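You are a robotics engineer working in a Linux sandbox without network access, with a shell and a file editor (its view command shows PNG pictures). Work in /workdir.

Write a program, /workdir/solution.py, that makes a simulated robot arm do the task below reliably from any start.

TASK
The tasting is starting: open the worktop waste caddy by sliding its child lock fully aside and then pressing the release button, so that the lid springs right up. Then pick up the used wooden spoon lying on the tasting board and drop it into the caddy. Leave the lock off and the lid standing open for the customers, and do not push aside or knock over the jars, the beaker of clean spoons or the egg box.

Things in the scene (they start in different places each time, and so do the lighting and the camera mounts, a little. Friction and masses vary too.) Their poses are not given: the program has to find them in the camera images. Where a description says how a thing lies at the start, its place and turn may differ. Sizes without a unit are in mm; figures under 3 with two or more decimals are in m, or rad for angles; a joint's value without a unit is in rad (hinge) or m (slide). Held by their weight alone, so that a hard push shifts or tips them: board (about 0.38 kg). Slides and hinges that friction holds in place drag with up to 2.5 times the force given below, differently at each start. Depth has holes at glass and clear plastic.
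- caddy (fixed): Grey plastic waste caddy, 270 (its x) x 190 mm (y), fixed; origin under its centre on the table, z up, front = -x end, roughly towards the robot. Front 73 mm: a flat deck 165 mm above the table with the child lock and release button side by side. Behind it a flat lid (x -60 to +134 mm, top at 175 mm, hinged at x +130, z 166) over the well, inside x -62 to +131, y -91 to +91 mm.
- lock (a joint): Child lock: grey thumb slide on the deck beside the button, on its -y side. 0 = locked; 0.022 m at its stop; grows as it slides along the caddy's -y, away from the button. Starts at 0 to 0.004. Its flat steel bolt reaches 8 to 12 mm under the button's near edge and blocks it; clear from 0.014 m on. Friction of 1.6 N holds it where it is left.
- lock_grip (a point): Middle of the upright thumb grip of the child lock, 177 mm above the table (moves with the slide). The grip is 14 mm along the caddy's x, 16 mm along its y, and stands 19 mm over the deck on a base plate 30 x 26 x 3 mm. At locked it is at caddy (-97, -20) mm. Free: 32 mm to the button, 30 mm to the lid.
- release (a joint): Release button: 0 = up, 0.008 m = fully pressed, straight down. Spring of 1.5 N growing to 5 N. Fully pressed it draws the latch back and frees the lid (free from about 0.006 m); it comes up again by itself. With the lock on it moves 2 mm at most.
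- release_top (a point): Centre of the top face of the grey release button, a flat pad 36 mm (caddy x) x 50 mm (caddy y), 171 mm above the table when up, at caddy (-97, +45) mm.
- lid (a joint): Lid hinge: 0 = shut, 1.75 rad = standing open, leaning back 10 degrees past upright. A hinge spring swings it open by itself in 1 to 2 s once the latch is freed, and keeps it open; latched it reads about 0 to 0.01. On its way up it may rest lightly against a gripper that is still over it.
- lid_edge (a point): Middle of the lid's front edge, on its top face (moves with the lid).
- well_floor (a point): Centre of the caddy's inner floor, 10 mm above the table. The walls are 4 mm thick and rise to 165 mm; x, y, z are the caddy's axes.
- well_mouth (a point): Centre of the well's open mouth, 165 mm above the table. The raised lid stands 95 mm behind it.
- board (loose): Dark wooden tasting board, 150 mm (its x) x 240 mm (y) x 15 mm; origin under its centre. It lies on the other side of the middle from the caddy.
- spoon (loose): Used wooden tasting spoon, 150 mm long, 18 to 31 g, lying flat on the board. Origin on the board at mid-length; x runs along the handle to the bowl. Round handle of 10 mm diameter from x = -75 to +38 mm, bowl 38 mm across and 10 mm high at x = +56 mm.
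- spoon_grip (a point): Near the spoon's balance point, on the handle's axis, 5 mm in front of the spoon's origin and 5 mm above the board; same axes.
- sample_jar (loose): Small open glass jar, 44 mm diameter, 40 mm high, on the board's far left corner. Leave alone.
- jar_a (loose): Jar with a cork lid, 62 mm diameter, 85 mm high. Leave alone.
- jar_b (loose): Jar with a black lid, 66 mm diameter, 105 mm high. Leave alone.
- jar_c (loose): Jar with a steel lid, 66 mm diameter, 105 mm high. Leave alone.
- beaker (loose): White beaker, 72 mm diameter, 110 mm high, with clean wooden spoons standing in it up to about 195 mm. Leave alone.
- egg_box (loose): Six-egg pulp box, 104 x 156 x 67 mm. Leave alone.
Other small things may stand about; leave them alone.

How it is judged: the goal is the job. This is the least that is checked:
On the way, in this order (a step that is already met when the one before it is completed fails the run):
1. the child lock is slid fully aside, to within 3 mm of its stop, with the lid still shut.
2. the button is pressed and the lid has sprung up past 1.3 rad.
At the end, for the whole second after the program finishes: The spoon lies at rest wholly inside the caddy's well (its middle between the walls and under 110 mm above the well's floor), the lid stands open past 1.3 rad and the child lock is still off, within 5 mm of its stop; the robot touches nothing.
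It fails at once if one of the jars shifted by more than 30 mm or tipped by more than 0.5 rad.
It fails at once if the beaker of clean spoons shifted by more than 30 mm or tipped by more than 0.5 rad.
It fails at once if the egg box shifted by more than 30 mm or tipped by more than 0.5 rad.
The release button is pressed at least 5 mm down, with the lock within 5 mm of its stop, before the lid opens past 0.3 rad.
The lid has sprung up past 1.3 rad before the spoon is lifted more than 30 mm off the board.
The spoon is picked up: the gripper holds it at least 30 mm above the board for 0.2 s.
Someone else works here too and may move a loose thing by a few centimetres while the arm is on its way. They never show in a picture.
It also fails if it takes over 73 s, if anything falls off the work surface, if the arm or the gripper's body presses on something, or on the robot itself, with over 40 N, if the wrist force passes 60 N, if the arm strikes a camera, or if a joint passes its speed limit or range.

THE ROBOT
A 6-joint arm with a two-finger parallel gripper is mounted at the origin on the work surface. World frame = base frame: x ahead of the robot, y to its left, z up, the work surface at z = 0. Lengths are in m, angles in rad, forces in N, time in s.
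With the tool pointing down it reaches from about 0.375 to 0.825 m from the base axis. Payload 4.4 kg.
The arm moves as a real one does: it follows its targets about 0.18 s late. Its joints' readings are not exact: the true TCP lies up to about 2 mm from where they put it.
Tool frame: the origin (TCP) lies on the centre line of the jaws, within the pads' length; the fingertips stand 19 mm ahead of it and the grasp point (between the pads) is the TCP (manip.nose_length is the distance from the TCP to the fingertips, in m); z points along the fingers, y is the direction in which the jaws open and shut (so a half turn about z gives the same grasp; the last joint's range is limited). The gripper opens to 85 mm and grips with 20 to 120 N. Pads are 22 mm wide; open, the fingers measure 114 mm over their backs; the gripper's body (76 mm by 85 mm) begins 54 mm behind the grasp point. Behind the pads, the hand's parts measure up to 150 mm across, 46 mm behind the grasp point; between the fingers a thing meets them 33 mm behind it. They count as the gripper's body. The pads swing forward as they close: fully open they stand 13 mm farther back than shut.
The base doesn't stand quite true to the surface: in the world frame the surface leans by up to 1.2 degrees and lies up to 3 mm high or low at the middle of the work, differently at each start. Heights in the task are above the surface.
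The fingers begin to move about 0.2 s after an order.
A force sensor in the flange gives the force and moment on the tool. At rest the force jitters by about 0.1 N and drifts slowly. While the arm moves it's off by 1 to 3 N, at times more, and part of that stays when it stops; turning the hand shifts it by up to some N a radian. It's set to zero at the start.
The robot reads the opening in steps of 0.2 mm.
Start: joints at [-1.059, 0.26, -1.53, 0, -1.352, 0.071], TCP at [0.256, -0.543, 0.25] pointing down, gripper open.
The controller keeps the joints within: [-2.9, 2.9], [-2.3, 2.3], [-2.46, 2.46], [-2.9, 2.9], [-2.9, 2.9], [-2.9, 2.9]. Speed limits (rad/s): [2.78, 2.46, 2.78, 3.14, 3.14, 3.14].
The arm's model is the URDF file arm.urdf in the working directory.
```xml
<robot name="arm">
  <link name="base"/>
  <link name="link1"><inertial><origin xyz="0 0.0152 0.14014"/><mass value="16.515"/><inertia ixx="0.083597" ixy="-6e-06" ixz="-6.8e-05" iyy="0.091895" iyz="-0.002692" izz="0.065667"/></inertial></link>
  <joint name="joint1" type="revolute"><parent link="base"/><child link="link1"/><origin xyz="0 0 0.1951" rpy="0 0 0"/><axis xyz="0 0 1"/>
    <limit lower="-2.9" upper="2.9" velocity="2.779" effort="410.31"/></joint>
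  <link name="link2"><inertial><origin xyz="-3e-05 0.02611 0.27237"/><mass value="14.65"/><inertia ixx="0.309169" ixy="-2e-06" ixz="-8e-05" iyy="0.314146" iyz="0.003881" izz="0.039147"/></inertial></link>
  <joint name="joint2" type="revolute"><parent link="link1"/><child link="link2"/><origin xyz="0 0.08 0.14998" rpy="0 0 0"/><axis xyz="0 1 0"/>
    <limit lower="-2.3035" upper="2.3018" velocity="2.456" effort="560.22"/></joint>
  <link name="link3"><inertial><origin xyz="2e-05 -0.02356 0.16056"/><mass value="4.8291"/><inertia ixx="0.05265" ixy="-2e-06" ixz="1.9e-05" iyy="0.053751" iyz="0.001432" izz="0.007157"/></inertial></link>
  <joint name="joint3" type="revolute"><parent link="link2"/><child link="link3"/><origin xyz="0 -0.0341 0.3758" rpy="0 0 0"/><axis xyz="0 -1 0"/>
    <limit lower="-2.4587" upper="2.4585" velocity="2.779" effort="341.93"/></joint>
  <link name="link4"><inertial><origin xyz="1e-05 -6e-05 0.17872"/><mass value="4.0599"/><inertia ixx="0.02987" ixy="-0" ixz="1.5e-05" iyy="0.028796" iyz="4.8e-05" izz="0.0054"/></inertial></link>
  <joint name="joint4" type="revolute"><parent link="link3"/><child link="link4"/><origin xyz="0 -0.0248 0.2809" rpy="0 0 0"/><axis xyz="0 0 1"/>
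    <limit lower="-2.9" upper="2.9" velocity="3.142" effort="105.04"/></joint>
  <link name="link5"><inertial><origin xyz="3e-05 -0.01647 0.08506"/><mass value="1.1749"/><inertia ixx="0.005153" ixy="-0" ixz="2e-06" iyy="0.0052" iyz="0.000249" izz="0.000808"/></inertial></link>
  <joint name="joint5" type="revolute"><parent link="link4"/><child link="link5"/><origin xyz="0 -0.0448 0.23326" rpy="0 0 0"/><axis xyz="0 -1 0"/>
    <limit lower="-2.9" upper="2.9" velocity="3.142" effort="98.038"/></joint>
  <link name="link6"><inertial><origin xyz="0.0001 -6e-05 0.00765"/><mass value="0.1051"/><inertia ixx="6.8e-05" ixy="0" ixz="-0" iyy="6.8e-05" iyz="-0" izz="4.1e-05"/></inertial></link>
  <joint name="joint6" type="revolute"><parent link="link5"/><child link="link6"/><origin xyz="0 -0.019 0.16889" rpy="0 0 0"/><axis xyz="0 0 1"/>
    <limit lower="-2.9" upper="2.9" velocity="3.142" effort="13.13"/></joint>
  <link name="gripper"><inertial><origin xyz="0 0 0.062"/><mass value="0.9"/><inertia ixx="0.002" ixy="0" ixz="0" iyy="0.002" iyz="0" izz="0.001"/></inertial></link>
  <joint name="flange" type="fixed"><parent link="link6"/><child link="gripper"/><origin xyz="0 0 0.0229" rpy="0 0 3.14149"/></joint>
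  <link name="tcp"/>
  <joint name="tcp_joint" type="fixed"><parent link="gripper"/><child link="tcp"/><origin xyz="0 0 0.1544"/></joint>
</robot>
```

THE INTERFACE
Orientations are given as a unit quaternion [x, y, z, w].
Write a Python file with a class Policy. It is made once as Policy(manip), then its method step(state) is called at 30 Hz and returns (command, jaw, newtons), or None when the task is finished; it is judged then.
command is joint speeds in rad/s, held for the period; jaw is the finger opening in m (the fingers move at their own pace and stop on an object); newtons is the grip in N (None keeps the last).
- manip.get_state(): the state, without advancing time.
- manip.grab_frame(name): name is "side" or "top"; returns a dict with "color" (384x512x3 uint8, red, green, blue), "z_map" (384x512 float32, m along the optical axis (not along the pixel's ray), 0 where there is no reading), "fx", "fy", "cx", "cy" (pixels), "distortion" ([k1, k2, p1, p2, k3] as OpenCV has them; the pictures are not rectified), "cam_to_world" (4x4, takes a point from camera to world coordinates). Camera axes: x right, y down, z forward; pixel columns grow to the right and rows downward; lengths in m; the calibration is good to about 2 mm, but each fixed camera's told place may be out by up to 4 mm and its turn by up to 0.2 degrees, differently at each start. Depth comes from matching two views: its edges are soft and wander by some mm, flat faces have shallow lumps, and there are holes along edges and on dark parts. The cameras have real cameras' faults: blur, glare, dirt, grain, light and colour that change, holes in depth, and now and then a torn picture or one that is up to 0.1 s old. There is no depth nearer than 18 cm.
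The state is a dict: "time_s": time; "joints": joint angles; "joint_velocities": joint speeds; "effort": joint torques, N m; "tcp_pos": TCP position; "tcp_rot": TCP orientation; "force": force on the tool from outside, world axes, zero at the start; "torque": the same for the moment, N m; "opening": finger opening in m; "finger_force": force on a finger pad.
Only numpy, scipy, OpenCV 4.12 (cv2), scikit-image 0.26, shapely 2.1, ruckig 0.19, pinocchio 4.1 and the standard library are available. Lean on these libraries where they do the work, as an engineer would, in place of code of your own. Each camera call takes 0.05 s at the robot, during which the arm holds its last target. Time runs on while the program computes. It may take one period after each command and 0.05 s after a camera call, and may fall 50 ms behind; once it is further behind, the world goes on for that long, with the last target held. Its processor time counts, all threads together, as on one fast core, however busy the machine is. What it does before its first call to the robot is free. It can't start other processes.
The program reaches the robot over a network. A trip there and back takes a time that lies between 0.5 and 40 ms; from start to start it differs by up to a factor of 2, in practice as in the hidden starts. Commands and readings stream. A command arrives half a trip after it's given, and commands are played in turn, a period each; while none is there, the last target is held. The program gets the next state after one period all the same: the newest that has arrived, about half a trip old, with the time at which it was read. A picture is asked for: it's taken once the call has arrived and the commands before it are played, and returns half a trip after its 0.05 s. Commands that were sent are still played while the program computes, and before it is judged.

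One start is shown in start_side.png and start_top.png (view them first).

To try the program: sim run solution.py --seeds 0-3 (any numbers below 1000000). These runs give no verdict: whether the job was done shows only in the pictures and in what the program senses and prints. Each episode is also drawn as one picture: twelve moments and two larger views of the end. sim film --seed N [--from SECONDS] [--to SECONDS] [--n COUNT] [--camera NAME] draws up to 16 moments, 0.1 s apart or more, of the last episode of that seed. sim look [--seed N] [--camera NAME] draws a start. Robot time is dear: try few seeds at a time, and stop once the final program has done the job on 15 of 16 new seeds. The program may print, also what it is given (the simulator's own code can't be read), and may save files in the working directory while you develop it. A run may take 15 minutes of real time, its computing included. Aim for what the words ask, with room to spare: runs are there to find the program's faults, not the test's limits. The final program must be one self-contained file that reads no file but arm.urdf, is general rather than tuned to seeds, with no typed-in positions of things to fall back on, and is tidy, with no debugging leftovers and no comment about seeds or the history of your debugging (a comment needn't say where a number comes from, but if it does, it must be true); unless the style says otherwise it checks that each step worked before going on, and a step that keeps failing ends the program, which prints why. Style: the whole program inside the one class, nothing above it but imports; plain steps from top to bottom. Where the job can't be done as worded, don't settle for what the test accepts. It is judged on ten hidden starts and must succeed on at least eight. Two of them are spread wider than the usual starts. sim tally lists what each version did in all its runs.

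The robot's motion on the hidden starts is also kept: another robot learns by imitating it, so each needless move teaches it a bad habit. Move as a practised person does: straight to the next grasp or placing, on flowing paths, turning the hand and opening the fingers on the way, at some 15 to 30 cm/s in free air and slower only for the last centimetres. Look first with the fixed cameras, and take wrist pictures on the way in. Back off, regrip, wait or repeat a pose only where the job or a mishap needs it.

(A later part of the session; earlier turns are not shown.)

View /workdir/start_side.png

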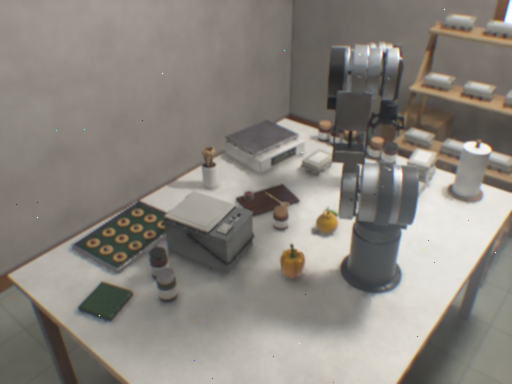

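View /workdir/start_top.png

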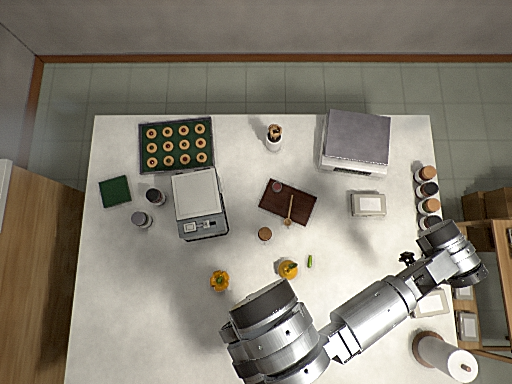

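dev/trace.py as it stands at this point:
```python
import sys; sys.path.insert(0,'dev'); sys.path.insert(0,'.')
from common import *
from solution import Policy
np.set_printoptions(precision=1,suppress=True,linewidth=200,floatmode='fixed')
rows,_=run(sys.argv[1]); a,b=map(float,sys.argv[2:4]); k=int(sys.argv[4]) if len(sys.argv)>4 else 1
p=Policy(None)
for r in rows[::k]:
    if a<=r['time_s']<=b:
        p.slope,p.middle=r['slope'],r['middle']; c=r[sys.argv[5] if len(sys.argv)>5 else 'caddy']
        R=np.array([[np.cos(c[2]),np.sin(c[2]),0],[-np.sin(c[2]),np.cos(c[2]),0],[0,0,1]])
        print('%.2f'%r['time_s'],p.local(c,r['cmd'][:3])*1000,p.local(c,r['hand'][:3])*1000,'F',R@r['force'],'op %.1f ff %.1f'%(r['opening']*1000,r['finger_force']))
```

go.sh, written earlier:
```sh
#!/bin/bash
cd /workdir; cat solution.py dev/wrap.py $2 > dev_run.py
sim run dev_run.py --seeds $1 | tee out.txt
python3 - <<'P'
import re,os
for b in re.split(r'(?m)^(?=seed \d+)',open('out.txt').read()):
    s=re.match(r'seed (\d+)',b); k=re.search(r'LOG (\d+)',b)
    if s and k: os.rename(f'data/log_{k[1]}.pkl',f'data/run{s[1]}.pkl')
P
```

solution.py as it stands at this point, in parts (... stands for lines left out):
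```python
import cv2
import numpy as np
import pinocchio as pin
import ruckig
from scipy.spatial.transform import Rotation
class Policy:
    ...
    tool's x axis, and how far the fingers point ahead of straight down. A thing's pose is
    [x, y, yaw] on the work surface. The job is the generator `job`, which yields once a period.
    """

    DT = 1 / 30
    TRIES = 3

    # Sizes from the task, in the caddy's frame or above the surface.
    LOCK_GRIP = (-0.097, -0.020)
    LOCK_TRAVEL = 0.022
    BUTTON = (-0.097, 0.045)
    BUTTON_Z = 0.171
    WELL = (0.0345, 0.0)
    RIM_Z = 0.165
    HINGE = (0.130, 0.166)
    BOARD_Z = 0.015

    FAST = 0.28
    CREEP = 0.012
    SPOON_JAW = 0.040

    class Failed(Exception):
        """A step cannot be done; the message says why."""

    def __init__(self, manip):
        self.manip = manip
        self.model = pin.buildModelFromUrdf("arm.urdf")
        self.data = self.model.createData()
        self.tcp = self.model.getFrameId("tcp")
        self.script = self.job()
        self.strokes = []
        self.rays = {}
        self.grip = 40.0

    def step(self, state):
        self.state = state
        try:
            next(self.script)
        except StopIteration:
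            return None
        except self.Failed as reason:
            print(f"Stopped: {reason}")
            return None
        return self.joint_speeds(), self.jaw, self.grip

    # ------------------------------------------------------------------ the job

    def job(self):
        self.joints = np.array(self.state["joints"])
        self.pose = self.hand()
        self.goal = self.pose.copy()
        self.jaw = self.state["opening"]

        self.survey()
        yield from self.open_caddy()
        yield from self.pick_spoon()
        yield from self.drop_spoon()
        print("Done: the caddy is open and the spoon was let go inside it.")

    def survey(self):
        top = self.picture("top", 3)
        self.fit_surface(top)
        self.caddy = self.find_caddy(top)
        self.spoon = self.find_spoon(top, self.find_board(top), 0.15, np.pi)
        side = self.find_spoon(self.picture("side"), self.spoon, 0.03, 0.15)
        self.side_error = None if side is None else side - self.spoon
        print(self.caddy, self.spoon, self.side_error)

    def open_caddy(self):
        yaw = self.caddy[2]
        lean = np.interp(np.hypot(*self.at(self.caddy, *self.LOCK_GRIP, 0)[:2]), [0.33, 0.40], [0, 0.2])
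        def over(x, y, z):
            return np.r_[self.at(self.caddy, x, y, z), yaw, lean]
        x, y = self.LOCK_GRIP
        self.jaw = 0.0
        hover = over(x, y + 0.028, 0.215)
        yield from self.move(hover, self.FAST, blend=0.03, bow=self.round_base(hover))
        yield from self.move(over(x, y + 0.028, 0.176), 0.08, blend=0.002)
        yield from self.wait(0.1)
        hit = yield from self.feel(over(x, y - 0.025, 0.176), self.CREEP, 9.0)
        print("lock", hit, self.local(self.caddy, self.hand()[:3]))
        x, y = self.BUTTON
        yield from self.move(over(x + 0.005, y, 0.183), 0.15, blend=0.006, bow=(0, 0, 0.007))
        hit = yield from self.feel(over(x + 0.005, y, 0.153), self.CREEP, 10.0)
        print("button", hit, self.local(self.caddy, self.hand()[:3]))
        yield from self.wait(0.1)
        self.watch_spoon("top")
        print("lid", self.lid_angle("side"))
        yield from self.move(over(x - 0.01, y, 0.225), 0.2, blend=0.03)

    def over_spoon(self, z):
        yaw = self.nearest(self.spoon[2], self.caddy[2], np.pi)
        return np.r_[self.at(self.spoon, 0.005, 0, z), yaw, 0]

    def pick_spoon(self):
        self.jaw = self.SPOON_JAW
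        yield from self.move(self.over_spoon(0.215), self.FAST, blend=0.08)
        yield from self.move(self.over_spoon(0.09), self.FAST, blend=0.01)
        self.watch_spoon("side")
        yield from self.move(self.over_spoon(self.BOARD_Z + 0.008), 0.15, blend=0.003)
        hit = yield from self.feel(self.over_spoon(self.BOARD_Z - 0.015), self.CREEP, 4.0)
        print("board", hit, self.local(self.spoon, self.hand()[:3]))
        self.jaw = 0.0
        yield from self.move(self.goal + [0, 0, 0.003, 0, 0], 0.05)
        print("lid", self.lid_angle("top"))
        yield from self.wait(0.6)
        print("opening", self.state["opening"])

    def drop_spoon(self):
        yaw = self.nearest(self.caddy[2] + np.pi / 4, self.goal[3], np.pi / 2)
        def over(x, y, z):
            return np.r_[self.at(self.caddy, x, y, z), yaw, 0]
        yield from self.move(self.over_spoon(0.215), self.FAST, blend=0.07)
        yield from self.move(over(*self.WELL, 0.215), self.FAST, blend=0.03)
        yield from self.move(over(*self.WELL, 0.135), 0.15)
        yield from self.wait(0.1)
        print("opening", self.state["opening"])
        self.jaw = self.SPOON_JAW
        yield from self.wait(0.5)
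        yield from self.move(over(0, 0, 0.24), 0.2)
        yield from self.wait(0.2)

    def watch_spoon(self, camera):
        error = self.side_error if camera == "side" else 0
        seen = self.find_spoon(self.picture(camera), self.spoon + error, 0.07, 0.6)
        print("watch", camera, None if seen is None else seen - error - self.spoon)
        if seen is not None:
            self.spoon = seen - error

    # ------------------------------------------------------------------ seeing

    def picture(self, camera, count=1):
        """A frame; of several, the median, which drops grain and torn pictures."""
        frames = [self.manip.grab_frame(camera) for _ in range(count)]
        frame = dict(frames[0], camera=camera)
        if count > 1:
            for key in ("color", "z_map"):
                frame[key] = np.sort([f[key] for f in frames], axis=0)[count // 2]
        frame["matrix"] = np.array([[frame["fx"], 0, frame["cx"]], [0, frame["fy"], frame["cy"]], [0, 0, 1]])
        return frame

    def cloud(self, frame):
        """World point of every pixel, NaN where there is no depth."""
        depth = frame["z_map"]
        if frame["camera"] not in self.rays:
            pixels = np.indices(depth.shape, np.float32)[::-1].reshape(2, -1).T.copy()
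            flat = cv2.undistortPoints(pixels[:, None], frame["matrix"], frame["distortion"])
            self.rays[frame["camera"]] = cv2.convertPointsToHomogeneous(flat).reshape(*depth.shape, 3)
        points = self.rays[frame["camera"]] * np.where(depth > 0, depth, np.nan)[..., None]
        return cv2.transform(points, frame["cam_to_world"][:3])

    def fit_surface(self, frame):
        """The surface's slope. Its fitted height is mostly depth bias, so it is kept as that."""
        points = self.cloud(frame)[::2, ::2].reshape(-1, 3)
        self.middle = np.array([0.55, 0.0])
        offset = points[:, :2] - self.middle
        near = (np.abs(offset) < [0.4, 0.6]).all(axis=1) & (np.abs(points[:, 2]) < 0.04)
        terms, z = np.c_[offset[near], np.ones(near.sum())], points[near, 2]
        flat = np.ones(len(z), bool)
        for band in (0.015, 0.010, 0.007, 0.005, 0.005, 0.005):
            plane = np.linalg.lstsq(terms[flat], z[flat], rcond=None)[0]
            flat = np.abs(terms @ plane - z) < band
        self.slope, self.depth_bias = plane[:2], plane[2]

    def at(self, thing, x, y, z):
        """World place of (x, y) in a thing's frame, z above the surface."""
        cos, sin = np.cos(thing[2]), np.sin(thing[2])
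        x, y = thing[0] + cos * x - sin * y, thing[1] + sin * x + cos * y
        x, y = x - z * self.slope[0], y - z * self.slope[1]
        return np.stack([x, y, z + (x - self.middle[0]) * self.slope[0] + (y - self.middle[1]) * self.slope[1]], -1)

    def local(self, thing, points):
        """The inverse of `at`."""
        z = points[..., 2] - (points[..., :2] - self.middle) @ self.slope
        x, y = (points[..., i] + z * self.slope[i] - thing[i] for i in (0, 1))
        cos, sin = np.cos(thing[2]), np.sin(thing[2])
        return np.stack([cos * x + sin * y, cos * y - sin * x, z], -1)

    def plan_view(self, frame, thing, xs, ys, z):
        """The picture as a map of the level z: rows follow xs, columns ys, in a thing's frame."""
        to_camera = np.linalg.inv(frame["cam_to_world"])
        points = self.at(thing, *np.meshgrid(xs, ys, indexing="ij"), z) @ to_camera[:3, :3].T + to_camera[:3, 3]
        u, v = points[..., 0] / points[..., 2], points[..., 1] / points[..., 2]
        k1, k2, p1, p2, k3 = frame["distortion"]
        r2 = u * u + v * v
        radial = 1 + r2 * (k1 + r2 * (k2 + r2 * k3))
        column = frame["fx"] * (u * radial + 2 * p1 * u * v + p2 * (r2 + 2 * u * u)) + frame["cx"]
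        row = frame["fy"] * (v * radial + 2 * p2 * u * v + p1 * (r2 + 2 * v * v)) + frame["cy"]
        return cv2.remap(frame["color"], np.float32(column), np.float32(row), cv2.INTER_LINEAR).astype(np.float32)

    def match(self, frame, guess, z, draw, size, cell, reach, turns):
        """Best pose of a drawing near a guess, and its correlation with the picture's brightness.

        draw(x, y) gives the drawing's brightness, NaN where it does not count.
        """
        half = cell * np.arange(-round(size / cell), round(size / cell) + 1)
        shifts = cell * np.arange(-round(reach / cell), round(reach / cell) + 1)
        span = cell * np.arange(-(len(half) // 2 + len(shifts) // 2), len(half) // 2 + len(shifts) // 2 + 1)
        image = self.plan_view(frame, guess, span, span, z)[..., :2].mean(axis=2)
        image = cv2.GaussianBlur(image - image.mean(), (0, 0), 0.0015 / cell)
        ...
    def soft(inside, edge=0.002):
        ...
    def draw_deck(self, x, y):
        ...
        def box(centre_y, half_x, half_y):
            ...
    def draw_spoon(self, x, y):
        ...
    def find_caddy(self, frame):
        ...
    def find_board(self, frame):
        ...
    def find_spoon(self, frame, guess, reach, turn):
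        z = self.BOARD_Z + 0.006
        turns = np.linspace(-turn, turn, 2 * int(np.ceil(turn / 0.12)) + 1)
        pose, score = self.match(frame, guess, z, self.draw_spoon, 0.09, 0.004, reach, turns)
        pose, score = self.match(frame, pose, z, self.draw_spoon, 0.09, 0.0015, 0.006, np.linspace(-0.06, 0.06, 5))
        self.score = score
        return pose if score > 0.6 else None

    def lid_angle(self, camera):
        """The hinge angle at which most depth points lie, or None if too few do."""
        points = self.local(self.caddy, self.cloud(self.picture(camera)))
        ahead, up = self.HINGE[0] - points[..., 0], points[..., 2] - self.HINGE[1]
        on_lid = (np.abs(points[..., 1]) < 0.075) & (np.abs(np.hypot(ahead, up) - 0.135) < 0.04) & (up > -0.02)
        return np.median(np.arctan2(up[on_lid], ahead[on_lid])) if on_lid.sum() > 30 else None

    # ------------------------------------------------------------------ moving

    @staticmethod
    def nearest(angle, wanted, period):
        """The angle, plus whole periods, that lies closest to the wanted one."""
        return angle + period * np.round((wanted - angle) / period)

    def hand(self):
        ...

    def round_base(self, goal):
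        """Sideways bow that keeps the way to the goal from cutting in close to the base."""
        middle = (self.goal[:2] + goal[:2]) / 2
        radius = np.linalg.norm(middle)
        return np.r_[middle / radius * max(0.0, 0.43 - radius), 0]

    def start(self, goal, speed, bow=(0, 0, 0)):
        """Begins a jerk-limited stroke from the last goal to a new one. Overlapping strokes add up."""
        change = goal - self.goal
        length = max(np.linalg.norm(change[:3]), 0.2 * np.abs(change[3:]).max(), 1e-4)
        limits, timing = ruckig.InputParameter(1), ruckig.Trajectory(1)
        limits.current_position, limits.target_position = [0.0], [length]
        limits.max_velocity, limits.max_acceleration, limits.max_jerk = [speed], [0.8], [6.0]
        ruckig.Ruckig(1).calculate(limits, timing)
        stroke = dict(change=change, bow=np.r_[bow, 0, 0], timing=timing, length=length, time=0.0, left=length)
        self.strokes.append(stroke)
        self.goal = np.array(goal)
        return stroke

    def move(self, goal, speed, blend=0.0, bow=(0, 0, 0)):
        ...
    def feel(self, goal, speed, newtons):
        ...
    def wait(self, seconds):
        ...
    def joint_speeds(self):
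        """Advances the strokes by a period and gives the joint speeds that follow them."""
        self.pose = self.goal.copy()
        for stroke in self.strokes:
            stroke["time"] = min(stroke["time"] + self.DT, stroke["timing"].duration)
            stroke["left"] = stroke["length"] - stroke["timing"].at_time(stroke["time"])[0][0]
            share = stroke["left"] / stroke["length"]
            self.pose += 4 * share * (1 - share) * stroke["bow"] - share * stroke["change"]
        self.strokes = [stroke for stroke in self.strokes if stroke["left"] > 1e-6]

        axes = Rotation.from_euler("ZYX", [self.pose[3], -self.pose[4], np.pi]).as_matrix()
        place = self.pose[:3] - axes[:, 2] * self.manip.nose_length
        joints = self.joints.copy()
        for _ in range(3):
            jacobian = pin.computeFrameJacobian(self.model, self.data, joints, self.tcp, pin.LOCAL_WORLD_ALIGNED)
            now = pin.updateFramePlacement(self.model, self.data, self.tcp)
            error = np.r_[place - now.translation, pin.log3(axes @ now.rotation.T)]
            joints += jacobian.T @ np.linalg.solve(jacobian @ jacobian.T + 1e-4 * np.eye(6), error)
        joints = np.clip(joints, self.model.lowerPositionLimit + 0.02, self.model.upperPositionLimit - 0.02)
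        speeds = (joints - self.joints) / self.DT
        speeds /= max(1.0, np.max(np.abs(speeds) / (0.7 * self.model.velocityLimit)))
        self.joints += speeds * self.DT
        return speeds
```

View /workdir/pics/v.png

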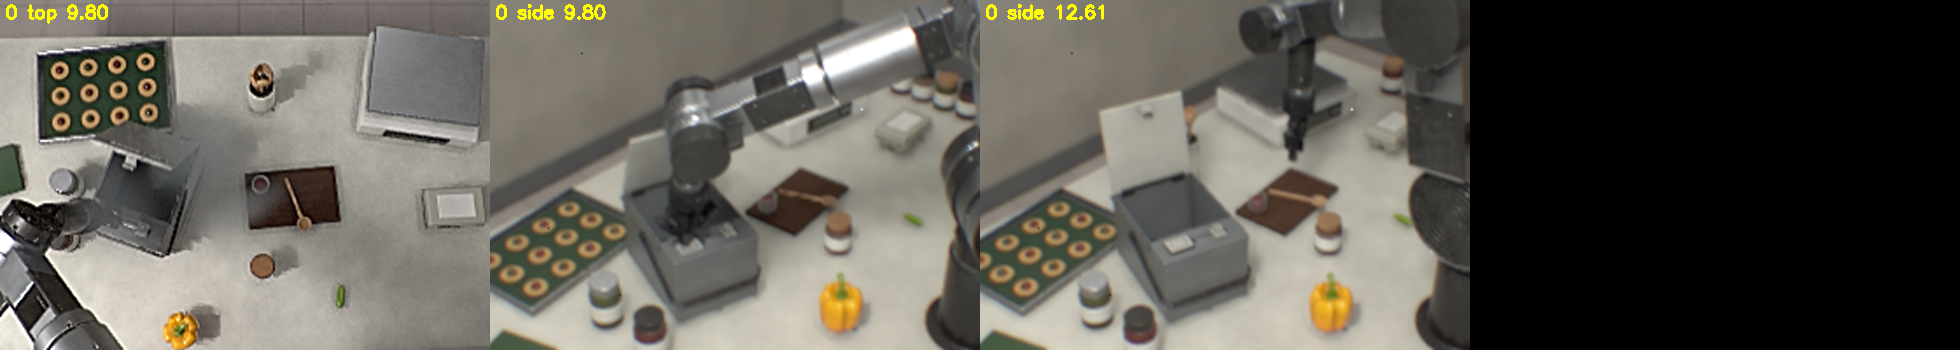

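```bash
cd /workdir; cat > dev/edit.py <<'PY'
s=open('solution.py').read()
a=s.index("    # Sizes from the task"); b=s.index("    class Failed")
s=s[:a]+'''    # Places in the caddy's frame and heights above the surface.
    LOCK_GRIP = (-0.097, -0.020)
    LOCK_Z = 0.177
    BUTTON = (-0.097, 0.045)
    BUTTON_Z = 0.171
    WELL = (0.0345, 0.0)
    HINGE = (0.130, 0.166)
    BOARD_Z = 0.015
    CLEAR_Z = 0.215

    FAST = 0.28
    SPOON_JAW = 0.040
    GRIP = 40.0

'''+s[b:]
s=s.replace("        self.grip = 40.0\n","").replace("self.jaw, self.grip","self.jaw, self.GRIP")
a=s.index("    def job(self)"); b=s.index("    # ------------------------------------------------------------------ seeing")
s=s[:a]+'''    def job(self):
        self.joints = np.array(self.state["joints"])
        self.pose = self.hand()
        self.goal = self.pose.copy()
        self.jaw = self.state["opening"]

        self.survey()
        yield from self.slide_lock()
        yield from self.press_button()
        yield from self.pick_spoon()
        yield from self.drop_spoon()
        print("Done: the lock is off, the lid is up and the spoon was let go inside the well.")

    def survey(self):
        """Finds the surface, the caddy and the spoon before the arm moves."""
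        for _ in range(self.TRIES):
            top = self.picture("top", 3)
            self.fit_surface(top)
            self.caddy = self.find_caddy(top)
            self.spoon = self.find_spoon(top, self.find_board(top), 0.12, np.pi)
            if self.caddy is not None and self.spoon is not None:
                break
        else:
            raise self.Failed(f"the {'caddy' if self.caddy is None else 'spoon'} cannot be seen")
        # The side camera is the less exact one, so it only tells how far the spoon moves from here.
        side = self.find_spoon(self.picture("side"), self.spoon, 0.03, 0.15)
        self.side_error = None if side is None else side - self.spoon
        # Leaning keeps the hand out of the lid's way and the top camera's view, where there is room.
        self.lean = np.interp(np.hypot(*self.at(self.caddy, *self.LOCK_GRIP, 0)[:2]), [0.33, 0.38], [0, 0.15])

    def over_deck(self, x, y, z):
        return np.r_[self.at(self.caddy, x, y, z), self.caddy[2], self.lean]

    def over_spoon(self, z):
        return np.r_[self.at(self.spoon, 0.005, 0, z), self.nearest(self.spoon[2], self.caddy[2], np.pi), 0]

    def slide_lock(self):
        """Sets the shut fingers down beside the thumb grip and pushes it to its stop."""
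        x, y = self.LOCK_GRIP
        beside, stop, z = y + 0.027, y - 0.007, self.LOCK_Z
        self.jaw = 0.0
        hover = self.over_deck(x, beside, self.CLEAR_Z)
        yield from self.move(hover, self.FAST, blend=0.03, bow=self.round_base(hover))
        for _ in range(self.TRIES):
            yield from self.move(self.over_deck(x, beside, z), 0.08, blend=0.003)
            touch, halt = yield from self.feel(self.over_deck(x, stop, z), 0.05, 0.014, 0.018, 8.0)
            print("lock", [None if p is None else self.local(self.caddy, p) for p in (touch, halt)])
            if halt is not None and self.local(self.caddy, halt)[1] < stop + 0.010:
                return
            # Nothing felt: the fingers passed over the grip. Stopped early: they dragged on the deck.
            z += -0.004 if halt is None else 0.003
            yield from self.move(self.goal + [0, 0, 0.02, 0, 0], 0.1, blend=0.005)
            yield from self.move(self.over_deck(x, beside, self.goal[2] - self.over_deck(x, beside, 0)[2]), 0.1, blend=0.005)
        raise self.Failed("the child lock did not slide to its stop")

    def press_button(self):
        """Presses the button home and sees that the lid has started up."""
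        for shift in (0.0, -0.007, 0.007):
            # The lowest corner of the leaning fingertips is their near one, so aim a little far.
            x, y = self.BUTTON[0] + 0.025 * self.lean + shift, self.BUTTON[1]
            yield from self.move(self.over_deck(x, y, 0.195), 0.15, blend=0.012, bow=(0, 0, 0.005))
            touch, halt = yield from self.feel(self.over_deck(x, y, self.BUTTON_Z), 0.06, 0.009, 0.018, 7.5)
            print("button", [None if p is None else self.local(self.caddy, p) for p in (touch, halt)])
            if halt is None:
                raise self.Failed("the button is not where it was seen")
            top = self.picture("top")
            self.watch_spoon(top)
            if (yield from self.lid_passes(0.25, top)):
                self.height_error = self.local(self.caddy, halt)[2] - (self.BUTTON_Z - 0.008) - 0.011 * self.lean
                yield from self.move(self.over_deck(x, y, self.CLEAR_Z), 0.2, blend=0.03)
                return
        raise self.Failed("the lid stays shut when the button is pressed")

    def pick_spoon(self):
        """Feels for the board astride the handle, grips just above it and lifts."""
        for _ in range(self.TRIES):
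            self.jaw = self.SPOON_JAW
            yield from self.move(self.over_spoon(0.09), self.FAST, blend=0.015, bow=(0, 0, 0.06))
            if self.side_error is not None and self.watch_spoon(self.picture("side"), self.side_error):
                yield from self.move(self.over_spoon(0.07), 0.15, blend=0.01)
            board = self.BOARD_Z + self.height_error
            touch, halt = yield from self.feel(self.over_spoon(board + 0.004), 0.15, 0.004, 0.013, 1.0)
            print("board", [None if p is None else self.local(self.spoon, p) for p in (touch, halt)], self.height_error)
            # The pads swing forward as they shut, so they need a little room above the board.
            yield from self.move(self.goal + [0, 0, 0.0035, 0, 0], 0.05, blend=0.002)
            self.jaw = 0.0
            yield from self.wait(0.2)
            if not (yield from self.lid_passes(1.4, self.picture("top"))):
                raise self.Failed("the lid did not spring right up")
            yield from self.wait(1.0, until=lambda: self.holding() or self.state["opening"] < 0.003)
            print("grip", self.state["opening"], self.state["finger_force"], self.local(self.spoon, self.hand()[:3]))
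            if not self.holding():
                self.jaw = self.SPOON_JAW
                yield from self.wait(0.4)
            yield from self.move(self.over_spoon(self.CLEAR_Z), self.FAST, blend=0.08)
            if self.holding():
                return
            yield from self.look_again()
        raise self.Failed("the spoon could not be picked up")

    def look_again(self):
        """After a missed grasp: clears the top camera's view of the board and finds the spoon anew."""
        yield from self.move(self.over_deck(self.BUTTON[0], 0, self.CLEAR_Z), self.FAST)
        top = self.picture("top", 3)
        self.spoon = self.find_spoon(top, self.find_board(top), 0.12, np.pi)
        if self.spoon is None:
            raise self.Failed("the spoon is no longer to be seen on the board")

    def drop_spoon(self):
        """Carries the spoon in front of the raised lid, lowers it cornerwise into the well and lets go."""
        yaw = self.nearest(self.caddy[2] + np.pi / 4, self.goal[3], np.pi / 2)
        above, inside = (np.r_[self.at(self.caddy, *self.WELL, z), yaw, 0] for z in (self.CLEAR_Z, 0.135))
        behind = max(0.0, self.local(self.caddy, (self.goal + above)[:3] / 2)[0] - 0.01)
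        bow = -behind / 2 * np.array([np.cos(self.caddy[2]), np.sin(self.caddy[2]), 0])
        yield from self.move(above, self.FAST, blend=0.03, bow=bow)
        yield from self.move(inside, 0.18)
        print("release", self.state["opening"], self.state["finger_force"])
        if not self.holding():
            raise self.Failed("the spoon slipped out on the way to the caddy")
        self.jaw = self.SPOON_JAW
        if not (yield from self.wait(1.5, until=lambda: self.state["opening"] > 0.025)):
            raise self.Failed("the fingers did not let go of the spoon")
        yield from self.move(above, 0.2)
        yield from self.wait(0.2)

    def holding(self):
        return 0.005 < self.state["opening"] < 0.016 and self.state["finger_force"] > self.GRIP / 4

    def watch_spoon(self, frame, error=0.0):
        """Follows the spoon if someone has moved it; says whether they have."""
        seen = self.find_spoon(frame, self.spoon + error, 0.07, 0.6)
        print("watch", frame["camera"], None if seen is None else seen - error - self.spoon, self.score)
        if seen is None or (np.abs(seen - error - self.spoon) < [0.004, 0.004, 0.08]).all():
            return False
        self.spoon = seen - error
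        return True

    def lid_passes(self, angle, frame):
        """Whether the lid is past the angle, in this frame or, failing that, within a second or two."""
        for camera in ("side", "top") * 2:
            print("lid", self.lid_angle(frame))
            if self.lid_angle(frame) > angle:
                return True
            yield from self.wait(0.25)
            frame = self.picture(camera)
        return self.lid_angle(frame) > angle

'''+s[b:]
a=s.index("    def lid_angle("); b=s.index("    # ------------------------------------------------------------------ moving")
s=s[:a]+'''    def lid_angle(self, frame):
        """The hinge angle at which the depth points in the lid's sweep lie; 0 if too few do."""
        points = self.local(self.caddy, self.cloud(frame)[::2].reshape(-1, 3))
        ahead, up = self.HINGE[0] - points[:, 0], points[:, 2] - self.HINGE[1]
        on_lid = (np.abs(points[:, 1]) < 0.075) & (np.abs(np.hypot(ahead, up) - 0.135) < 0.04) & (up > -0.02)
        return np.median(np.arctan2(up[on_lid], ahead[on_lid])) if on_lid.sum() > 15 else 0.0

'''+s[b:]
a=s.index("    def start(self"); b=s.index("        axes = Rotation.from_euler(")
s=s[:a]+'''    def start(self, goal, shares, bow=(0, 0, 0)):
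        """Begins a stroke from the last goal to a new one. Strokes that overlap add up to a rounded corner.

        `shares` is the share of the way still left after each period; it is used up as they pass.
        """
        self.strokes.append((goal - self.goal, np.r_[bow, 0, 0], shares))
        self.goal = goal

    def move(self, goal, speed, blend=0.0, bow=(0, 0, 0)):
        """A jerk-limited stroke, bowed at its middle, that hands over `blend` short of its goal."""
        change = goal - self.goal
        length = max(np.hypot(np.linalg.norm(change[:3]), 2.5 * np.linalg.norm(bow)), 0.2 * abs(change[3]), 1e-4)
        limits, timing = ruckig.InputParameter(1), ruckig.Trajectory(1)
        limits.current_position, limits.target_position = [length], [0.0]
        limits.max_velocity, limits.max_acceleration, limits.max_jerk = [speed], [0.8], [6.0]
        ruckig.Ruckig(1).calculate(limits, timing)
        shares = [timing.at_time(t)[0][0] / length for t in np.arange(self.DT, timing.duration, self.DT)]
        self.start(goal, shares, bow)
        while shares and shares[0] * length > blend:
            yield

    def feel(self, expected, speed, creep, beyond, newtons):
        """Slows to a creep towards the expected pose, and goes on until something resists or `beyond` it.

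        The arm is heavy and late, so only a slow touch is a light one. Gives the places where the
        fingers first touched and where they met `newtons`, each None if they did not.
        """
        distance = np.linalg.norm((expected - self.goal)[:3])
        way = (expected - self.goal)[:3] / distance
        left, pace, shares = distance + beyond, 0.0, []
        while left > 0:
            shares.append(left / (distance + beyond))
            pace = min(pace + 0.6 * self.DT, speed, max(creep, (left - beyond) / 0.25))
            left -= pace * self.DT
        self.start(expected + np.r_[way * beyond, 0, 0], shares)
        free, touch = self.state["force"], None
        while shares:
            yield
            # The pads feel a light touch exactly; the drifting wrist sensor backs them up.
            force = max(2 * self.state["finger_force"], (free - self.state["force"]) @ way - 5.0)
            if touch is None and force > 0.5:
                touch = self.hand()[:3]
            if force > newtons:
                self.strokes = []
                self.goal = self.pose + np.r_[way * ((self.hand() - self.pose)[:3] @ way), 0, 0]
                return touch, self.hand()[:3]
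        return touch, None

    def wait(self, seconds, until=lambda: False):
        """Lets time pass; says whether the condition came true before it was up."""
        for _ in range(round(seconds / self.DT)):
            if until():
                return True
            yield
        return until()

    def joint_speeds(self):
        """Advances the strokes by a period and gives the joint speeds that follow them."""
        self.pose = self.goal.copy()
        self.strokes = [stroke for stroke in self.strokes if stroke[2]]
        for change, bow, shares in self.strokes:
            share = shares.pop(0)
            self.pose += 4 * share * (1 - share) * bow - share * change

'''+s[b:]
# the retreat must be commanded before the camera call freezes the target
s=s.replace('''                return touch, self.hand()[:3]
''','''                halt = self.hand()[:3]
                yield
                return touch, halt
''')
open('solution.py','w').write(s)
PY
python3 dev/edit.py; dev/go.sh 0-1
```

```text
seed 0: stopped at 13.34 s: the force at the wrist passed 60 N (13.34 s, 0.12 s of it while the program computed)
  peaks (forces smoothed over 0.04 s; joint_speed as a share of its limit): {'wrist_N': 63.24, 'joint_speed': 0.31}
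  printed:
    LOG 1799226779345309
    lock [array([-0.0989, -0.0076,  0.1746]), array([-0.0962, -0.0261,  0.1775])]
    button [array([-0.0929,  0.0456,  0.1744]), array([-0.093 ,  0.0452,  0.1693])]
    watch top [0. 0. 0.] 0.9499623
    lid 0.28285331699182015
    watch side [-0.0014 -0.0005  0.    ] 0.88960713
    board [array([0.0045, 0.0002, 0.0174]), array([0.0045, 0.0002, 0.0174])] 0.004627254239272668
    lid 1.726799771381574
seed 1: stopped at 12.67 s: the force at the wrist passed 60 N (12.67 s, 0.12 s of it while the program computed)
  peaks (forces smoothed over 0.04 s; joint_speed as a share of its limit): {'wrist_N': 62.57, 'joint_speed': 0.27}
  printed:
    LOG 1799226779345788
    lock [array([-0.0972, -0.0108,  0.1766]), array([-0.0962, -0.0303,  0.1776])]
    button [array([-0.0938,  0.0449,  0.1738]), array([-0.0929,  0.0443,  0.1656])]
    watch top [0. 0. 0.] 0.97203374
    lid 1.0430696708276521
    watch side [0. 0. 0.] 0.9502494
    board [array([ 0.0046, -0.0003,  0.0127]), array([ 0.0046, -0.0003,  0.0127])] 0.0009435179601576932
    lid 1.7284064755312287
seed 0 drawn, picture: /workdir/pics/film_16_0.png
seed 1 drawn, picture: /workdir/pics/film_16_1.png
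2 run
```

```bash
cd /workdir; python3 dev/trace.py 0 4.2 8.6 2; echo; python3 dev/trace.py 0 10.8 15 1 spoon; echo; python3 dev/trace.py 1 11.8 15 1 spoon
```

```text
4.20 [-97.0   6.3 178.2] [-95.4   8.2 195.6] F [-3.1 -1.9  0.1] op 0.0 ff 0.0
4.27 [-97.0   3.3 177.1] [-94.4   9.7 192.4] F [-2.7 -2.3 -0.4] op 0.0 ff 0.0
4.33 [-97.0   0.0 177.0] [-94.6   9.2 187.8] F [-4.2 -1.9 -0.8] op 0.0 ff 0.0
4.40 [-97.0  -3.3 177.0] [-95.8   6.9 182.8] F [-4.4 -1.7 -1.1] op 0.0 ff 0.0
4.47 [-97.0  -6.7 177.0] [-97.5   3.7 178.2] F [-3.5 -1.2 -1.3] op 0.0 ff 0.0
4.53 [-97.0 -10.0 177.0] [-99.1   0.3 174.6] F [-3.6 -1.1 -1.6] op 0.0 ff 0.0
4.60 [-97.0 -13.3 177.0] [-99.8  -3.0 173.1] F [-3.6 -1.3 -1.3] op 0.0 ff 0.0
4.67 [-97.0 -16.6 177.0] [-99.3  -6.2 173.8] F [-3.7 -2.4 -2.0] op 0.0 ff 0.0
4.73 [-97.0 -19.2 177.0] [-98.3  -8.9 175.6] F [-4.2  1.3 -3.2] op -0.0 ff 1.6
4.80 [-97.0 -21.1 177.0] [-97.5 -12.0 177.5] F [-4.7  1.3 -2.4] op -0.0 ff 1.3
4.87 [-97.0 -22.6 177.0] [-96.9 -14.9 179.0] F [-4.1  0.7 -1.8] op -0.0 ff 1.3
4.93 [-97.0 -23.7 177.0] [-96.5 -17.6 179.7] F [-4.4  2.6 -2.0] op -0.0 ff 1.3
5.00 [-97.0 -24.6 177.0] [-96.4 -19.9 179.7] F [-5.3  1.0 -0.6] op -0.0 ff 1.6
5.07 [-97.0 -25.6 177.0] [-96.4 -21.6 179.2] F [-4.5  0.8  4.9] op -0.0 ff 2.6
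5.13 [-97.0 -26.5 177.0] [-96.3 -22.7 178.6] F [-4.6  0.7  4.9] op -0.0 ff 2.7
5.20 [-97.0 -27.4 177.0] [-96.3 -23.8 178.1] F [-4.1  0.4  5.3] op -0.0 ff 2.7
5.27 [-97.0 -28.4 177.0] [-96.3 -24.8 177.7] F [-3.0  0.7  5.7] op -0.0 ff 2.6
5.33 [-97.0 -29.3 177.0] [-96.3 -25.8 177.5] F [-3.6  1.5  4.8] op -0.0 ff 2.7
5.40 [-97.0 -26.1 177.0] [-96.1 -26.3 177.6] F [-6.4  8.9  4.7] op -0.0 ff 5.9
5.47 [-97.0 -25.2 177.5] [-96.1 -26.5 177.9] F [-6.5 11.4 -1.2] op -0.0 ff 6.1
5.53 [-96.8 -21.7 179.3] [-96.1 -26.5 178.0] F [-6.0 10.8 -4.2] op -0.0 ff 5.4
5.60 [-96.4 -15.0 182.4] [-96.1 -26.5 178.0] F [-6.2 10.5 -4.2] op -0.0 ff 5.4
5.67 [-96.0  -6.1 186.1] [-96.0 -26.3 178.0] F [-7.0  7.9 -3.9] op -0.0 ff 4.1
5.73 [-95.5   3.5 189.3] [-95.3 -24.3 179.3] F [-2.3 -2.8  0.1] op -0.0 ff 0.0
5.80 [-95.0  13.0 191.8] [-94.9 -19.6 182.7] F [-3.6 -3.2 -1.3] op 0.0 ff 0.0
5.87 [-94.5  22.5 193.6] [-93.8 -10.0 187.4] F [-2.6 -3.3 -0.2] op 0.0 ff 0.0
5.93 [-94.0  31.7 194.7] [-92.6   0.8 191.1] F [-2.4 -1.0  0.3] op 0.0 ff 0.0
6.00 [-93.6  39.2 194.4] [-92.0  10.8 193.1] F [-2.6 -0.5 -0.2] op 0.0 ff 0.0
6.07 [-93.3  43.4 191.0] [-91.6  20.0 193.9] F [-3.6 -1.0 -0.2] op 0.0 ff 0.0
6.13 [-93.3  44.9 187.0] [-91.2  28.6 193.8] F [-4.1 -2.8 -0.7] op 0.0 ff 0.0
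6.20 [-93.2  45.0 183.1] [-91.0  35.8 192.5] F [-3.1 -1.9 -0.1] op 0.0 ff 0.0
6.27 [-93.3  45.0 180.1] [-91.5  40.3 189.7] F [-4.1 -2.2 -0.9] op 0.0 ff 0.0
6.33 [-93.3  45.0 177.8] [-92.7  41.3 185.6] F [-3.7 -1.9 -0.2] op 0.0 ff 0.0
6.40 [-93.2  45.0 176.1] [-93.3  42.0 182.7] F [-3.7 -2.6 -1.5] op 0.0 ff 0.0
6.47 [-93.2  45.0 174.9] [-92.8  44.4 181.8] F [-4.3 -2.3 -0.7] op 0.0 ff 0.0
6.53 [-93.3  45.0 173.9] [-92.3  46.2 181.8] F [-3.8 -2.9 -0.6] op 0.0 ff 0.0
6.60 [-93.2  45.0 173.2] [-92.0  47.5 181.7] F [-3.6 -2.3 -0.6] op 0.0 ff 0.0
6.67 [-93.3  45.0 172.6] [-91.8  47.5 180.7] F [-3.1 -1.5 -0.6] op 0.0 ff 0.0
6.73 [-93.2  45.0 172.0] [-92.1  46.8 178.6] F [-3.4 -2.2 -0.7] op 0.0 ff 0.0
6.80 [-93.2  45.0 171.4] [-92.6  46.0 176.3] F [-4.4 -2.2 -1.0] op 0.0 ff 0.0
6.87 [-93.3  45.0 170.8] [-92.9  45.6 174.4] F [-2.5  0.1  1.4] op 0.0 ff 1.0
6.93 [-93.2  45.0 170.2] [-92.9  45.6 173.1] F [-1.3 -0.3  2.4] op 0.0 ff 1.3
7.00 [-93.2  45.0 169.6] [-92.8  45.6 172.3] F [-4.6  0.1  2.2] op 0.0 ff 1.4
7.07 [-93.3  45.0 169.0] [-92.8  45.6 171.7] F [-5.0 -0.3  2.5] op 0.0 ff 1.6
7.13 [-93.2  45.0 168.4] [-92.8  45.6 171.1] F [-4.8  0.3  3.0] op 0.0 ff 1.7
7.20 [-93.2  45.0 167.8] [-92.8  45.6 170.6] F [-3.7  1.0  2.9] op 0.0 ff 1.8
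7.27 [-93.2  45.0 167.2] [-92.9  45.6 170.0] F [-3.2  1.0  2.7] op 0.0 ff 1.8
7.33 [-93.2  45.0 169.3] [-93.0  45.2 169.3] F [-3.8 -2.3  5.6] op -0.0 ff 3.9
7.45 [-93.2  45.0 169.6] [-93.1  45.2 168.3] F [-1.3  0.0  3.3] op -0.0 ff 2.1
7.52 [-93.2  45.0 171.6] [-93.1  45.2 168.3] F [-1.2  0.2  3.1] op -0.0 ff 2.1
7.58 [-93.2  45.0 177.0] [-93.1  45.2 168.3] F [-1.2  0.3  3.3] op -0.0 ff 2.1
7.65 [-93.2  45.0 185.3] [-93.1  45.2 168.3] F [-1.2  0.1  3.3] op -0.0 ff 2.1
7.72 [-92.9  44.2 195.0] [-93.6  44.0 168.3] F [-1.4  2.7  2.4] op 0.0 ff 2.1
7.78 [-91.5  41.2 204.9] [-94.9  40.7 170.2] F [-2.6  1.7  0.4] op 0.0 ff 1.5
7.85 [-88.7  35.3 213.3] [-95.1  39.6 176.7] F [-2.8 -1.8 -1.6] op 0.0 ff 0.0
7.92 [-84.6  26.5 218.8] [-94.4  40.3 187.6] F [-5.2  0.6 -0.7] op 8.3 ff 0.0
7.98 [-79.1  14.8 222.2] [-92.2  40.3 200.4] F [-5.1 -2.1 -0.4] op 18.3 ff 0.0
8.05 [-72.4   0.6 224.7] [-89.0  37.2 211.7] F [-5.1 -1.2 -2.4] op 28.4 ff 0.0
8.12 [-65.2 -14.8 226.7] [-83.2  31.8 222.2] F [-5.0 -1.4  0.3] op 38.2 ff 0.0
8.18 [-58.0 -30.2 228.0] [-76.4  22.7 229.8] F [-4.4 -0.6  0.2] op 40.0 ff 0.0
8.25 [-50.7 -45.7 228.7] [-69.5   9.5 233.7] F [-3.3 -2.6 -0.3] op 40.0 ff 0.0
8.32 [-43.5 -61.1 228.7] [-62.6  -6.0 235.5] F [-3.9 -2.9 -0.3] op 40.0 ff 0.0
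8.38 [-36.3 -76.6 228.0] [-55.5 -22.1 236.5] F [-5.0 -3.0  0.6] op 40.0 ff 0.0
8.45 [-29.0 -92.1 226.5] [-48.1 -37.9 237.3] F [-5.5 -3.0  0.0] op 40.0 ff 0.0
8.52 [ -21.8 -107.6  224.5] [-40.6 -53.5 237.7] F [-5.6 -2.6 -0.5] op 40.0 ff 0.0
8.58 [ -14.5 -123.1  221.7] [-33.1 -69.2 237.3] F [-4.1 -2.5 -2.2] op 40.0 ff 0.0

10.81 [ 5.0  0.0 24.7] [ 3.3  1.0 28.8] F [7.4 1.4 0.5] op 40.0 ff 0.0
10.84 [ 5.0  0.0 24.5] [ 3.5  0.9 28.2] F [7.1 1.1 0.1] op 40.0 ff 0.0
10.88 [ 5.0  0.0 24.4] [ 3.8  0.8 27.6] F [7.4 0.9 0.2] op 40.0 ff 0.0
10.91 [ 5.0  0.0 24.3] [ 4.0  0.7 27.0] F [ 6.3  1.4 -0.2] op 40.0 ff 0.0
10.94 [ 5.0  0.0 24.1] [ 4.2  0.6 26.4] F [ 6.9  1.3 -0.7] op 40.0 ff 0.0
10.97 [ 5.0  0.0 24.0] [ 4.4  0.5 26.0] F [ 6.8  1.5 -0.5] op 40.0 ff 0.0
11.01 [ 5.0  0.0 23.9] [ 4.5  0.5 25.5] F [ 6.7  1.2 -0.8] op 40.0 ff 0.0
11.04 [ 5.0  0.0 23.7] [ 4.6  0.4 25.2] F [ 6.8  1.3 -0.4] op 40.0 ff 0.0
11.07 [ 5.0 -0.0 23.6] [ 4.6  0.4 24.9] F [ 7.2  0.9 -1.0] op 40.0 ff 0.0
11.11 [ 5.0  0.0 23.5] [ 4.6  0.4 24.8] F [ 7.5  1.3 -0.8] op 40.0 ff 0.0
11.14 [ 5.0  0.0 23.3] [ 4.6  0.4 24.6] F [ 7.8  1.2 -0.4] op 40.0 ff 0.0
11.18 [ 5.0  0.0 23.2] [ 4.6  0.4 24.5] F [ 7.7  1.2 -0.9] op 40.0 ff 0.0
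11.21 [ 5.0  0.0 23.1] [ 4.6  0.5 24.4] F [ 7.3  1.0 -0.9] op 40.0 ff 0.0
11.24 [ 5.0  0.0 22.9] [ 4.5  0.5 24.4] F [ 7.3  1.2 -1.1] op 40.0 ff 0.0
11.28 [ 5.0  0.0 22.8] [ 4.5  0.5 24.3] F [ 8.0  1.0 -0.8] op 40.0 ff 0.0
11.31 [ 5.0  0.0 22.7] [ 4.5  0.5 24.2] F [ 7.7  1.1 -0.9] op 40.0 ff 0.0
11.34 [ 5.0  0.0 22.5] [ 4.4  0.5 24.1] F [ 7.6  0.8 -1.0] op 40.0 ff 0.0
11.38 [ 5.0  0.0 22.4] [ 4.4  0.5 24.0] F [ 7.8  1.4 -0.9] op 40.0 ff 0.0
11.41 [ 5.0  0.0 22.3] [ 4.4  0.5 23.9] F [ 7.5  1.4 -0.9] op 40.0 ff 0.0
11.44 [ 5.0  0.0 22.1] [ 4.4  0.5 23.7] F [ 7.6  1.3 -1.1] op 40.0 ff 0.0
11.47 [ 5.0  0.0 22.0] [ 4.5  0.5 23.6] F [ 7.3  1.1 -1.4] op 40.0 ff 0.0
11.51 [ 5.0  0.0 21.9] [ 4.5  0.5 23.4] F [ 7.3  1.0 -1.1] op 40.0 ff 0.0
11.54 [ 5.0 -0.0 21.7] [ 4.5  0.5 23.2] F [ 7.2  1.1 -0.8] op 40.0 ff 0.0
11.57 [ 5.0  0.0 21.6] [ 4.6  0.5 23.0] F [ 7.1  1.0 -0.4] op 40.0 ff 0.0
11.61 [ 5.0  0.0 21.5] [ 4.6  0.5 22.9] F [ 7.5  0.9 -0.4] op 40.0 ff 0.0
11.64 [ 5.0  0.0 21.3] [ 4.6  0.5 22.7] F [7.6 1.0 0.3] op 40.0 ff 0.0
11.68 [ 5.0  0.0 21.2] [ 4.6  0.5 22.5] F [ 7.5  1.4 -0.2] op 40.0 ff 0.0
11.71 [ 5.0  0.0 21.1] [ 4.6  0.5 22.4] F [ 6.9  1.1 -0.0] op 40.0 ff 0.0
11.74 [ 5.0  0.0 20.9] [ 4.6  0.5 22.2] F [ 6.9  1.5 -0.3] op 40.0 ff 0.0
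11.78 [ 5.0  0.0 20.8] [ 4.6  0.5 22.1] F [ 6.7  1.2 -0.0] op 40.0 ff 0.0
11.81 [ 5.0  0.0 20.7] [ 4.6  0.5 22.0] F [ 6.8  1.2 -0.3] op 40.0 ff 0.0
11.84 [ 5.0  0.0 20.5] [ 4.6  0.5 21.8] F [ 7.0  1.5 -0.4] op 40.0 ff 0.0
11.88 [ 5.0  0.0 20.4] [ 4.6  0.5 21.7] F [ 6.9  1.4 -0.6] op 40.0 ff 0.0
11.91 [ 5.0  0.0 20.3] [ 4.6  0.5 21.6] F [ 6.5  1.4 -0.1] op 40.0 ff 0.0
11.94 [ 5.0  0.0 20.1] [ 4.6  0.5 21.5] F [ 6.1  1.0 -0.4] op 40.0 ff 0.0
11.97 [ 5.0 -0.0 20.0] [ 4.5  0.3 21.3] F [ 6.5  1.8 -0.6] op 40.0 ff 0.0
12.01 [ 5.0 -0.0 19.9] [ 4.5  0.2 21.2] F [ 6.8  1.7 -0.9] op 40.0 ff 0.0
12.04 [ 5.0  0.0 19.7] [ 4.5  0.1 21.0] F [ 6.9  1.5 -0.5] op 40.0 ff 0.0
12.07 [ 5.0  0.0 19.6] [ 4.5  0.1 20.9] F [ 6.6  1.2 -0.6] op 40.0 ff 0.0
12.11 [ 5.0  0.0 19.5] [ 4.5  0.1 20.8] F [ 6.6  1.6 -0.3] op 40.0 ff 0.0
12.14 [ 5.0  0.0 19.3] [ 4.5  0.1 20.6] F [ 6.6  1.5 -0.6] op 40.0 ff 0.0
12.18 [ 5.0  0.0 19.2] [ 4.5  0.1 20.5] F [ 6.8  1.6 -0.7] op 40.0 ff 0.0
12.21 [ 5.0  0.0 19.1] [ 4.5  0.1 20.4] F [ 7.0  1.3 -0.2] op 40.0 ff 0.0
12.24 [ 5.0  0.0 18.9] [ 4.5  0.1 20.2] F [ 6.7  1.1 -0.5] op 40.0 ff 0.0
12.28 [ 5.0  0.0 18.8] [ 4.5  0.1 20.1] F [ 7.1  0.9 -0.5] op 40.0 ff 0.0
12.31 [ 5.0  0.0 18.7] [ 4.5  0.1 19.9] F [ 7.1  0.8 -0.2] op 40.0 ff 0.0
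12.34 [ 5.0  0.0 18.5] [ 4.5  0.1 19.8] F [ 6.9  0.7 -0.2] op 40.0 ff 0.0
12.38 [ 5.0  0.0 18.4] [ 4.5  0.1 19.7] F [ 7.1  0.5 -0.3] op 40.0 ff 0.0
12.41 [ 5.0  0.0 18.3] [ 4.5  0.1 19.5] F [ 7.5  0.5 -0.4] op 40.0 ff 0.0
12.44 [ 5.0 -0.0 18.1] [ 4.5  0.1 19.4] F [ 7.1  0.3 -0.1] op 40.0 ff 0.0
12.47 [ 5.0  0.0 18.0] [ 4.5  0.1 19.3] F [7.1 0.7 0.3] op 40.0 ff 0.0
12.51 [ 5.0  0.0 17.9] [ 4.5  0.1 19.1] F [ 6.5  0.6 -0.2] op 40.0 ff 0.0
12.54 [ 5.0  0.0 17.7] [ 4.5  0.1 19.0] F [ 6.7  0.9 -0.1] op 40.0 ff 0.0
12.57 [ 5.0  0.0 17.6] [ 4.5  0.1 18.9] F [6.5 0.8 0.2] op 40.0 ff 0.0
12.61 [ 5.0  0.0 17.5] [ 4.5  0.2 18.7] F [ 6.6  0.8 -0.0] op 40.0 ff 0.0
12.64 [ 5.0  0.0 17.3] [ 4.5  0.2 18.6] F [6.7 0.8 0.1] op 40.0 ff 0.0
12.68 [ 5.0  0.0 17.2] [ 4.5  0.2 18.5] F [ 6.8  1.0 -0.3] op 40.0 ff 0.0
12.71 [ 5.0  0.0 17.1] [ 4.5  0.2 18.3] F [6.5 1.0 0.0] op 40.0 ff 0.0
12.74 [ 5.0  0.0 16.9] [ 4.5  0.2 18.2] F [6.6 1.0 0.2] op 40.0 ff 0.0
12.78 [ 5.0  0.0 16.8] [ 4.5  0.2 18.1] F [ 6.5  0.6 -0.3] op 40.0 ff 0.0
12.81 [ 5.0  0.0 16.7] [ 4.5  0.2 17.9] F [ 5.8  0.3 -0.1] op 40.0 ff 0.0
12.84 [ 5.0  0.0 16.5] [ 4.5  0.2 17.8] F [6.4 0.9 0.1] op 40.0 ff 0.0
12.88 [ 5.0  0.0 16.4] [ 4.5  0.2 17.7] F [6.6 0.8 0.1] op 40.0 ff 0.0
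12.91 [ 5.0 -0.0 16.3] [ 4.5  0.2 17.5] F [ 6.7  1.2 -0.1] op 40.0 ff 0.0
12.94 [ 5.0  0.0 17.4] [ 4.5  0.2 17.4] F [7.2 0.5 6.8] op 40.0 ff 3.4
12.97 [ 5.0 -0.0 17.5] [ 4.5  0.2 17.4] F [ 6.9 -0.0 13.4] op 40.0 ff 6.7
13.01 [ 5.0 -0.0 17.7] [ 4.5  0.2 17.4] F [ 6.9 -0.1 17.1] op 40.0 ff 8.4
13.04 [ 5.0 -0.0 18.4] [ 4.5  0.2 17.4] F [ 7.0 -0.5 17.2] op 40.0 ff 8.4
13.07 [ 5.0 -0.0 19.2] [ 4.5  0.2 17.4] F [ 7.0 -0.3 16.6] op 40.0 ff 8.4
13.11 [ 5.0 -0.0 20.1] [ 4.5  0.2 17.3] F [ 6.9 -0.4 16.8] op 40.0 ff 8.4
13.14 [ 5.0 -0.0 20.7] [ 4.5  0.2 17.4] F [ 6.9 -0.3 17.1] op 40.0 ff 8.4
13.18 [ 5.0 -0.0 20.9] [ 4.5  0.2 17.3] F [ 7.1 -0.4 16.8] op 40.0 ff 8.4
13.21 [ 5.0 -0.0 20.9] [ 4.5  0.2 17.3] F [ 7.0 -0.3 17.0] op 40.0 ff 8.4
13.24 [ 5.0 -0.0 20.9] [ 4.5  0.2 17.4] F [ 7.0 -0.3 17.0] op 40.0 ff 8.4
13.28 [ 5.0 -0.0 20.9] [ 4.5  0.2 17.3] F [ 7.0 -0.3 16.7] op 40.0 ff 8.4

11.80 [ 5.0 -0.0 13.2] [ 4.6 -0.3 14.6] F [-1.6 -3.4 -0.3] op 40.0 ff 0.0
11.83 [ 5.0  0.0 13.1] [ 4.6 -0.3 14.4] F [-1.6 -3.2  0.1] op 40.0 ff 0.0
11.87 [ 5.0  0.0 13.0] [ 4.6 -0.3 14.3] F [-1.5 -3.2 -0.1] op 40.0 ff 0.0
11.90 [ 5.0  0.0 12.8] [ 4.6 -0.3 14.2] F [-1.6 -3.5  0.1] op 40.0 ff 0.0
11.93 [ 5.0  0.0 12.7] [ 4.6 -0.3 14.0] F [-1.9 -3.1  0.0] op 40.0 ff 0.0
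11.97 [ 5.0  0.0 12.6] [ 4.6 -0.3 13.9] F [-2.1 -2.9 -0.0] op 40.0 ff 0.0
12.00 [ 5.0 -0.0 12.4] [ 4.6 -0.3 13.7] F [-2.1 -2.7 -0.4] op 40.0 ff 0.0
12.03 [ 5.0  0.0 12.3] [ 4.6 -0.3 13.6] F [-2.2 -2.9  0.1] op 40.0 ff 0.0
12.07 [ 5.0  0.0 12.2] [ 4.6 -0.3 13.5] F [-2.0 -2.7  0.1] op 40.0 ff 0.0
12.10 [ 5.0  0.0 12.0] [ 4.6 -0.3 13.3] F [-2.0 -3.3 -0.2] op 40.0 ff 0.0
12.13 [ 5.0  0.0 11.9] [ 4.6 -0.3 13.2] F [-1.6 -3.1  0.0] op 40.0 ff 0.0
12.17 [ 5.0  0.0 11.8] [ 4.6 -0.3 13.1] F [-1.8 -3.3 -0.2] op 40.0 ff 0.0
12.20 [ 5.0 -0.0 11.6] [ 4.6 -0.3 12.9] F [-1.8 -3.6 -0.1] op 40.0 ff 0.0
12.23 [ 5.0  0.0 11.5] [ 4.6 -0.3 12.8] F [-1.4 -3.7  0.4] op 40.0 ff 0.1
12.27 [ 5.0  0.0 12.7] [ 4.6 -0.3 12.7] F [-1.4 -3.3  3.8] op 40.0 ff 1.9
12.30 [ 5.0 -0.0 12.7] [ 4.6 -0.3 12.6] F [-1.1 -3.2  9.6] op 40.0 ff 4.5
12.33 [ 5.0 -0.0 13.0] [ 4.6 -0.3 12.6] F [-1.1 -2.5 13.5] op 40.0 ff 6.5
12.37 [ 5.0 -0.0 13.6] [ 4.6 -0.3 12.6] F [-0.9 -2.8 13.6] op 40.0 ff 6.6
12.40 [ 5.0 -0.0 14.5] [ 4.6 -0.3 12.6] F [-1.1 -2.5 13.8] op 40.0 ff 6.6
12.43 [ 5.0 -0.0 15.3] [ 4.6 -0.3 12.6] F [-1.0 -2.5 13.8] op 40.0 ff 6.7
12.47 [ 5.0 -0.0 15.9] [ 4.6 -0.3 12.6] F [-1.2 -2.7 13.9] op 40.0 ff 6.7
12.50 [ 5.0 -0.0 16.2] [ 4.6 -0.3 12.6] F [-1.2 -2.9 13.6] op 40.0 ff 6.7
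12.53 [ 5.0 -0.0 16.2] [ 4.6 -0.3 12.6] F [-1.0 -2.7 13.6] op 40.0 ff 6.7
12.57 [ 5.0 -0.0 16.2] [ 4.6 -0.3 12.6] F [-1.1 -2.7 13.8] op 40.0 ff 6.7
12.60 [ 5.0 -0.0 16.2] [ 4.6 -0.3 12.6] F [-1.0 -2.6 14.0] op 40.0 ff 6.7
```

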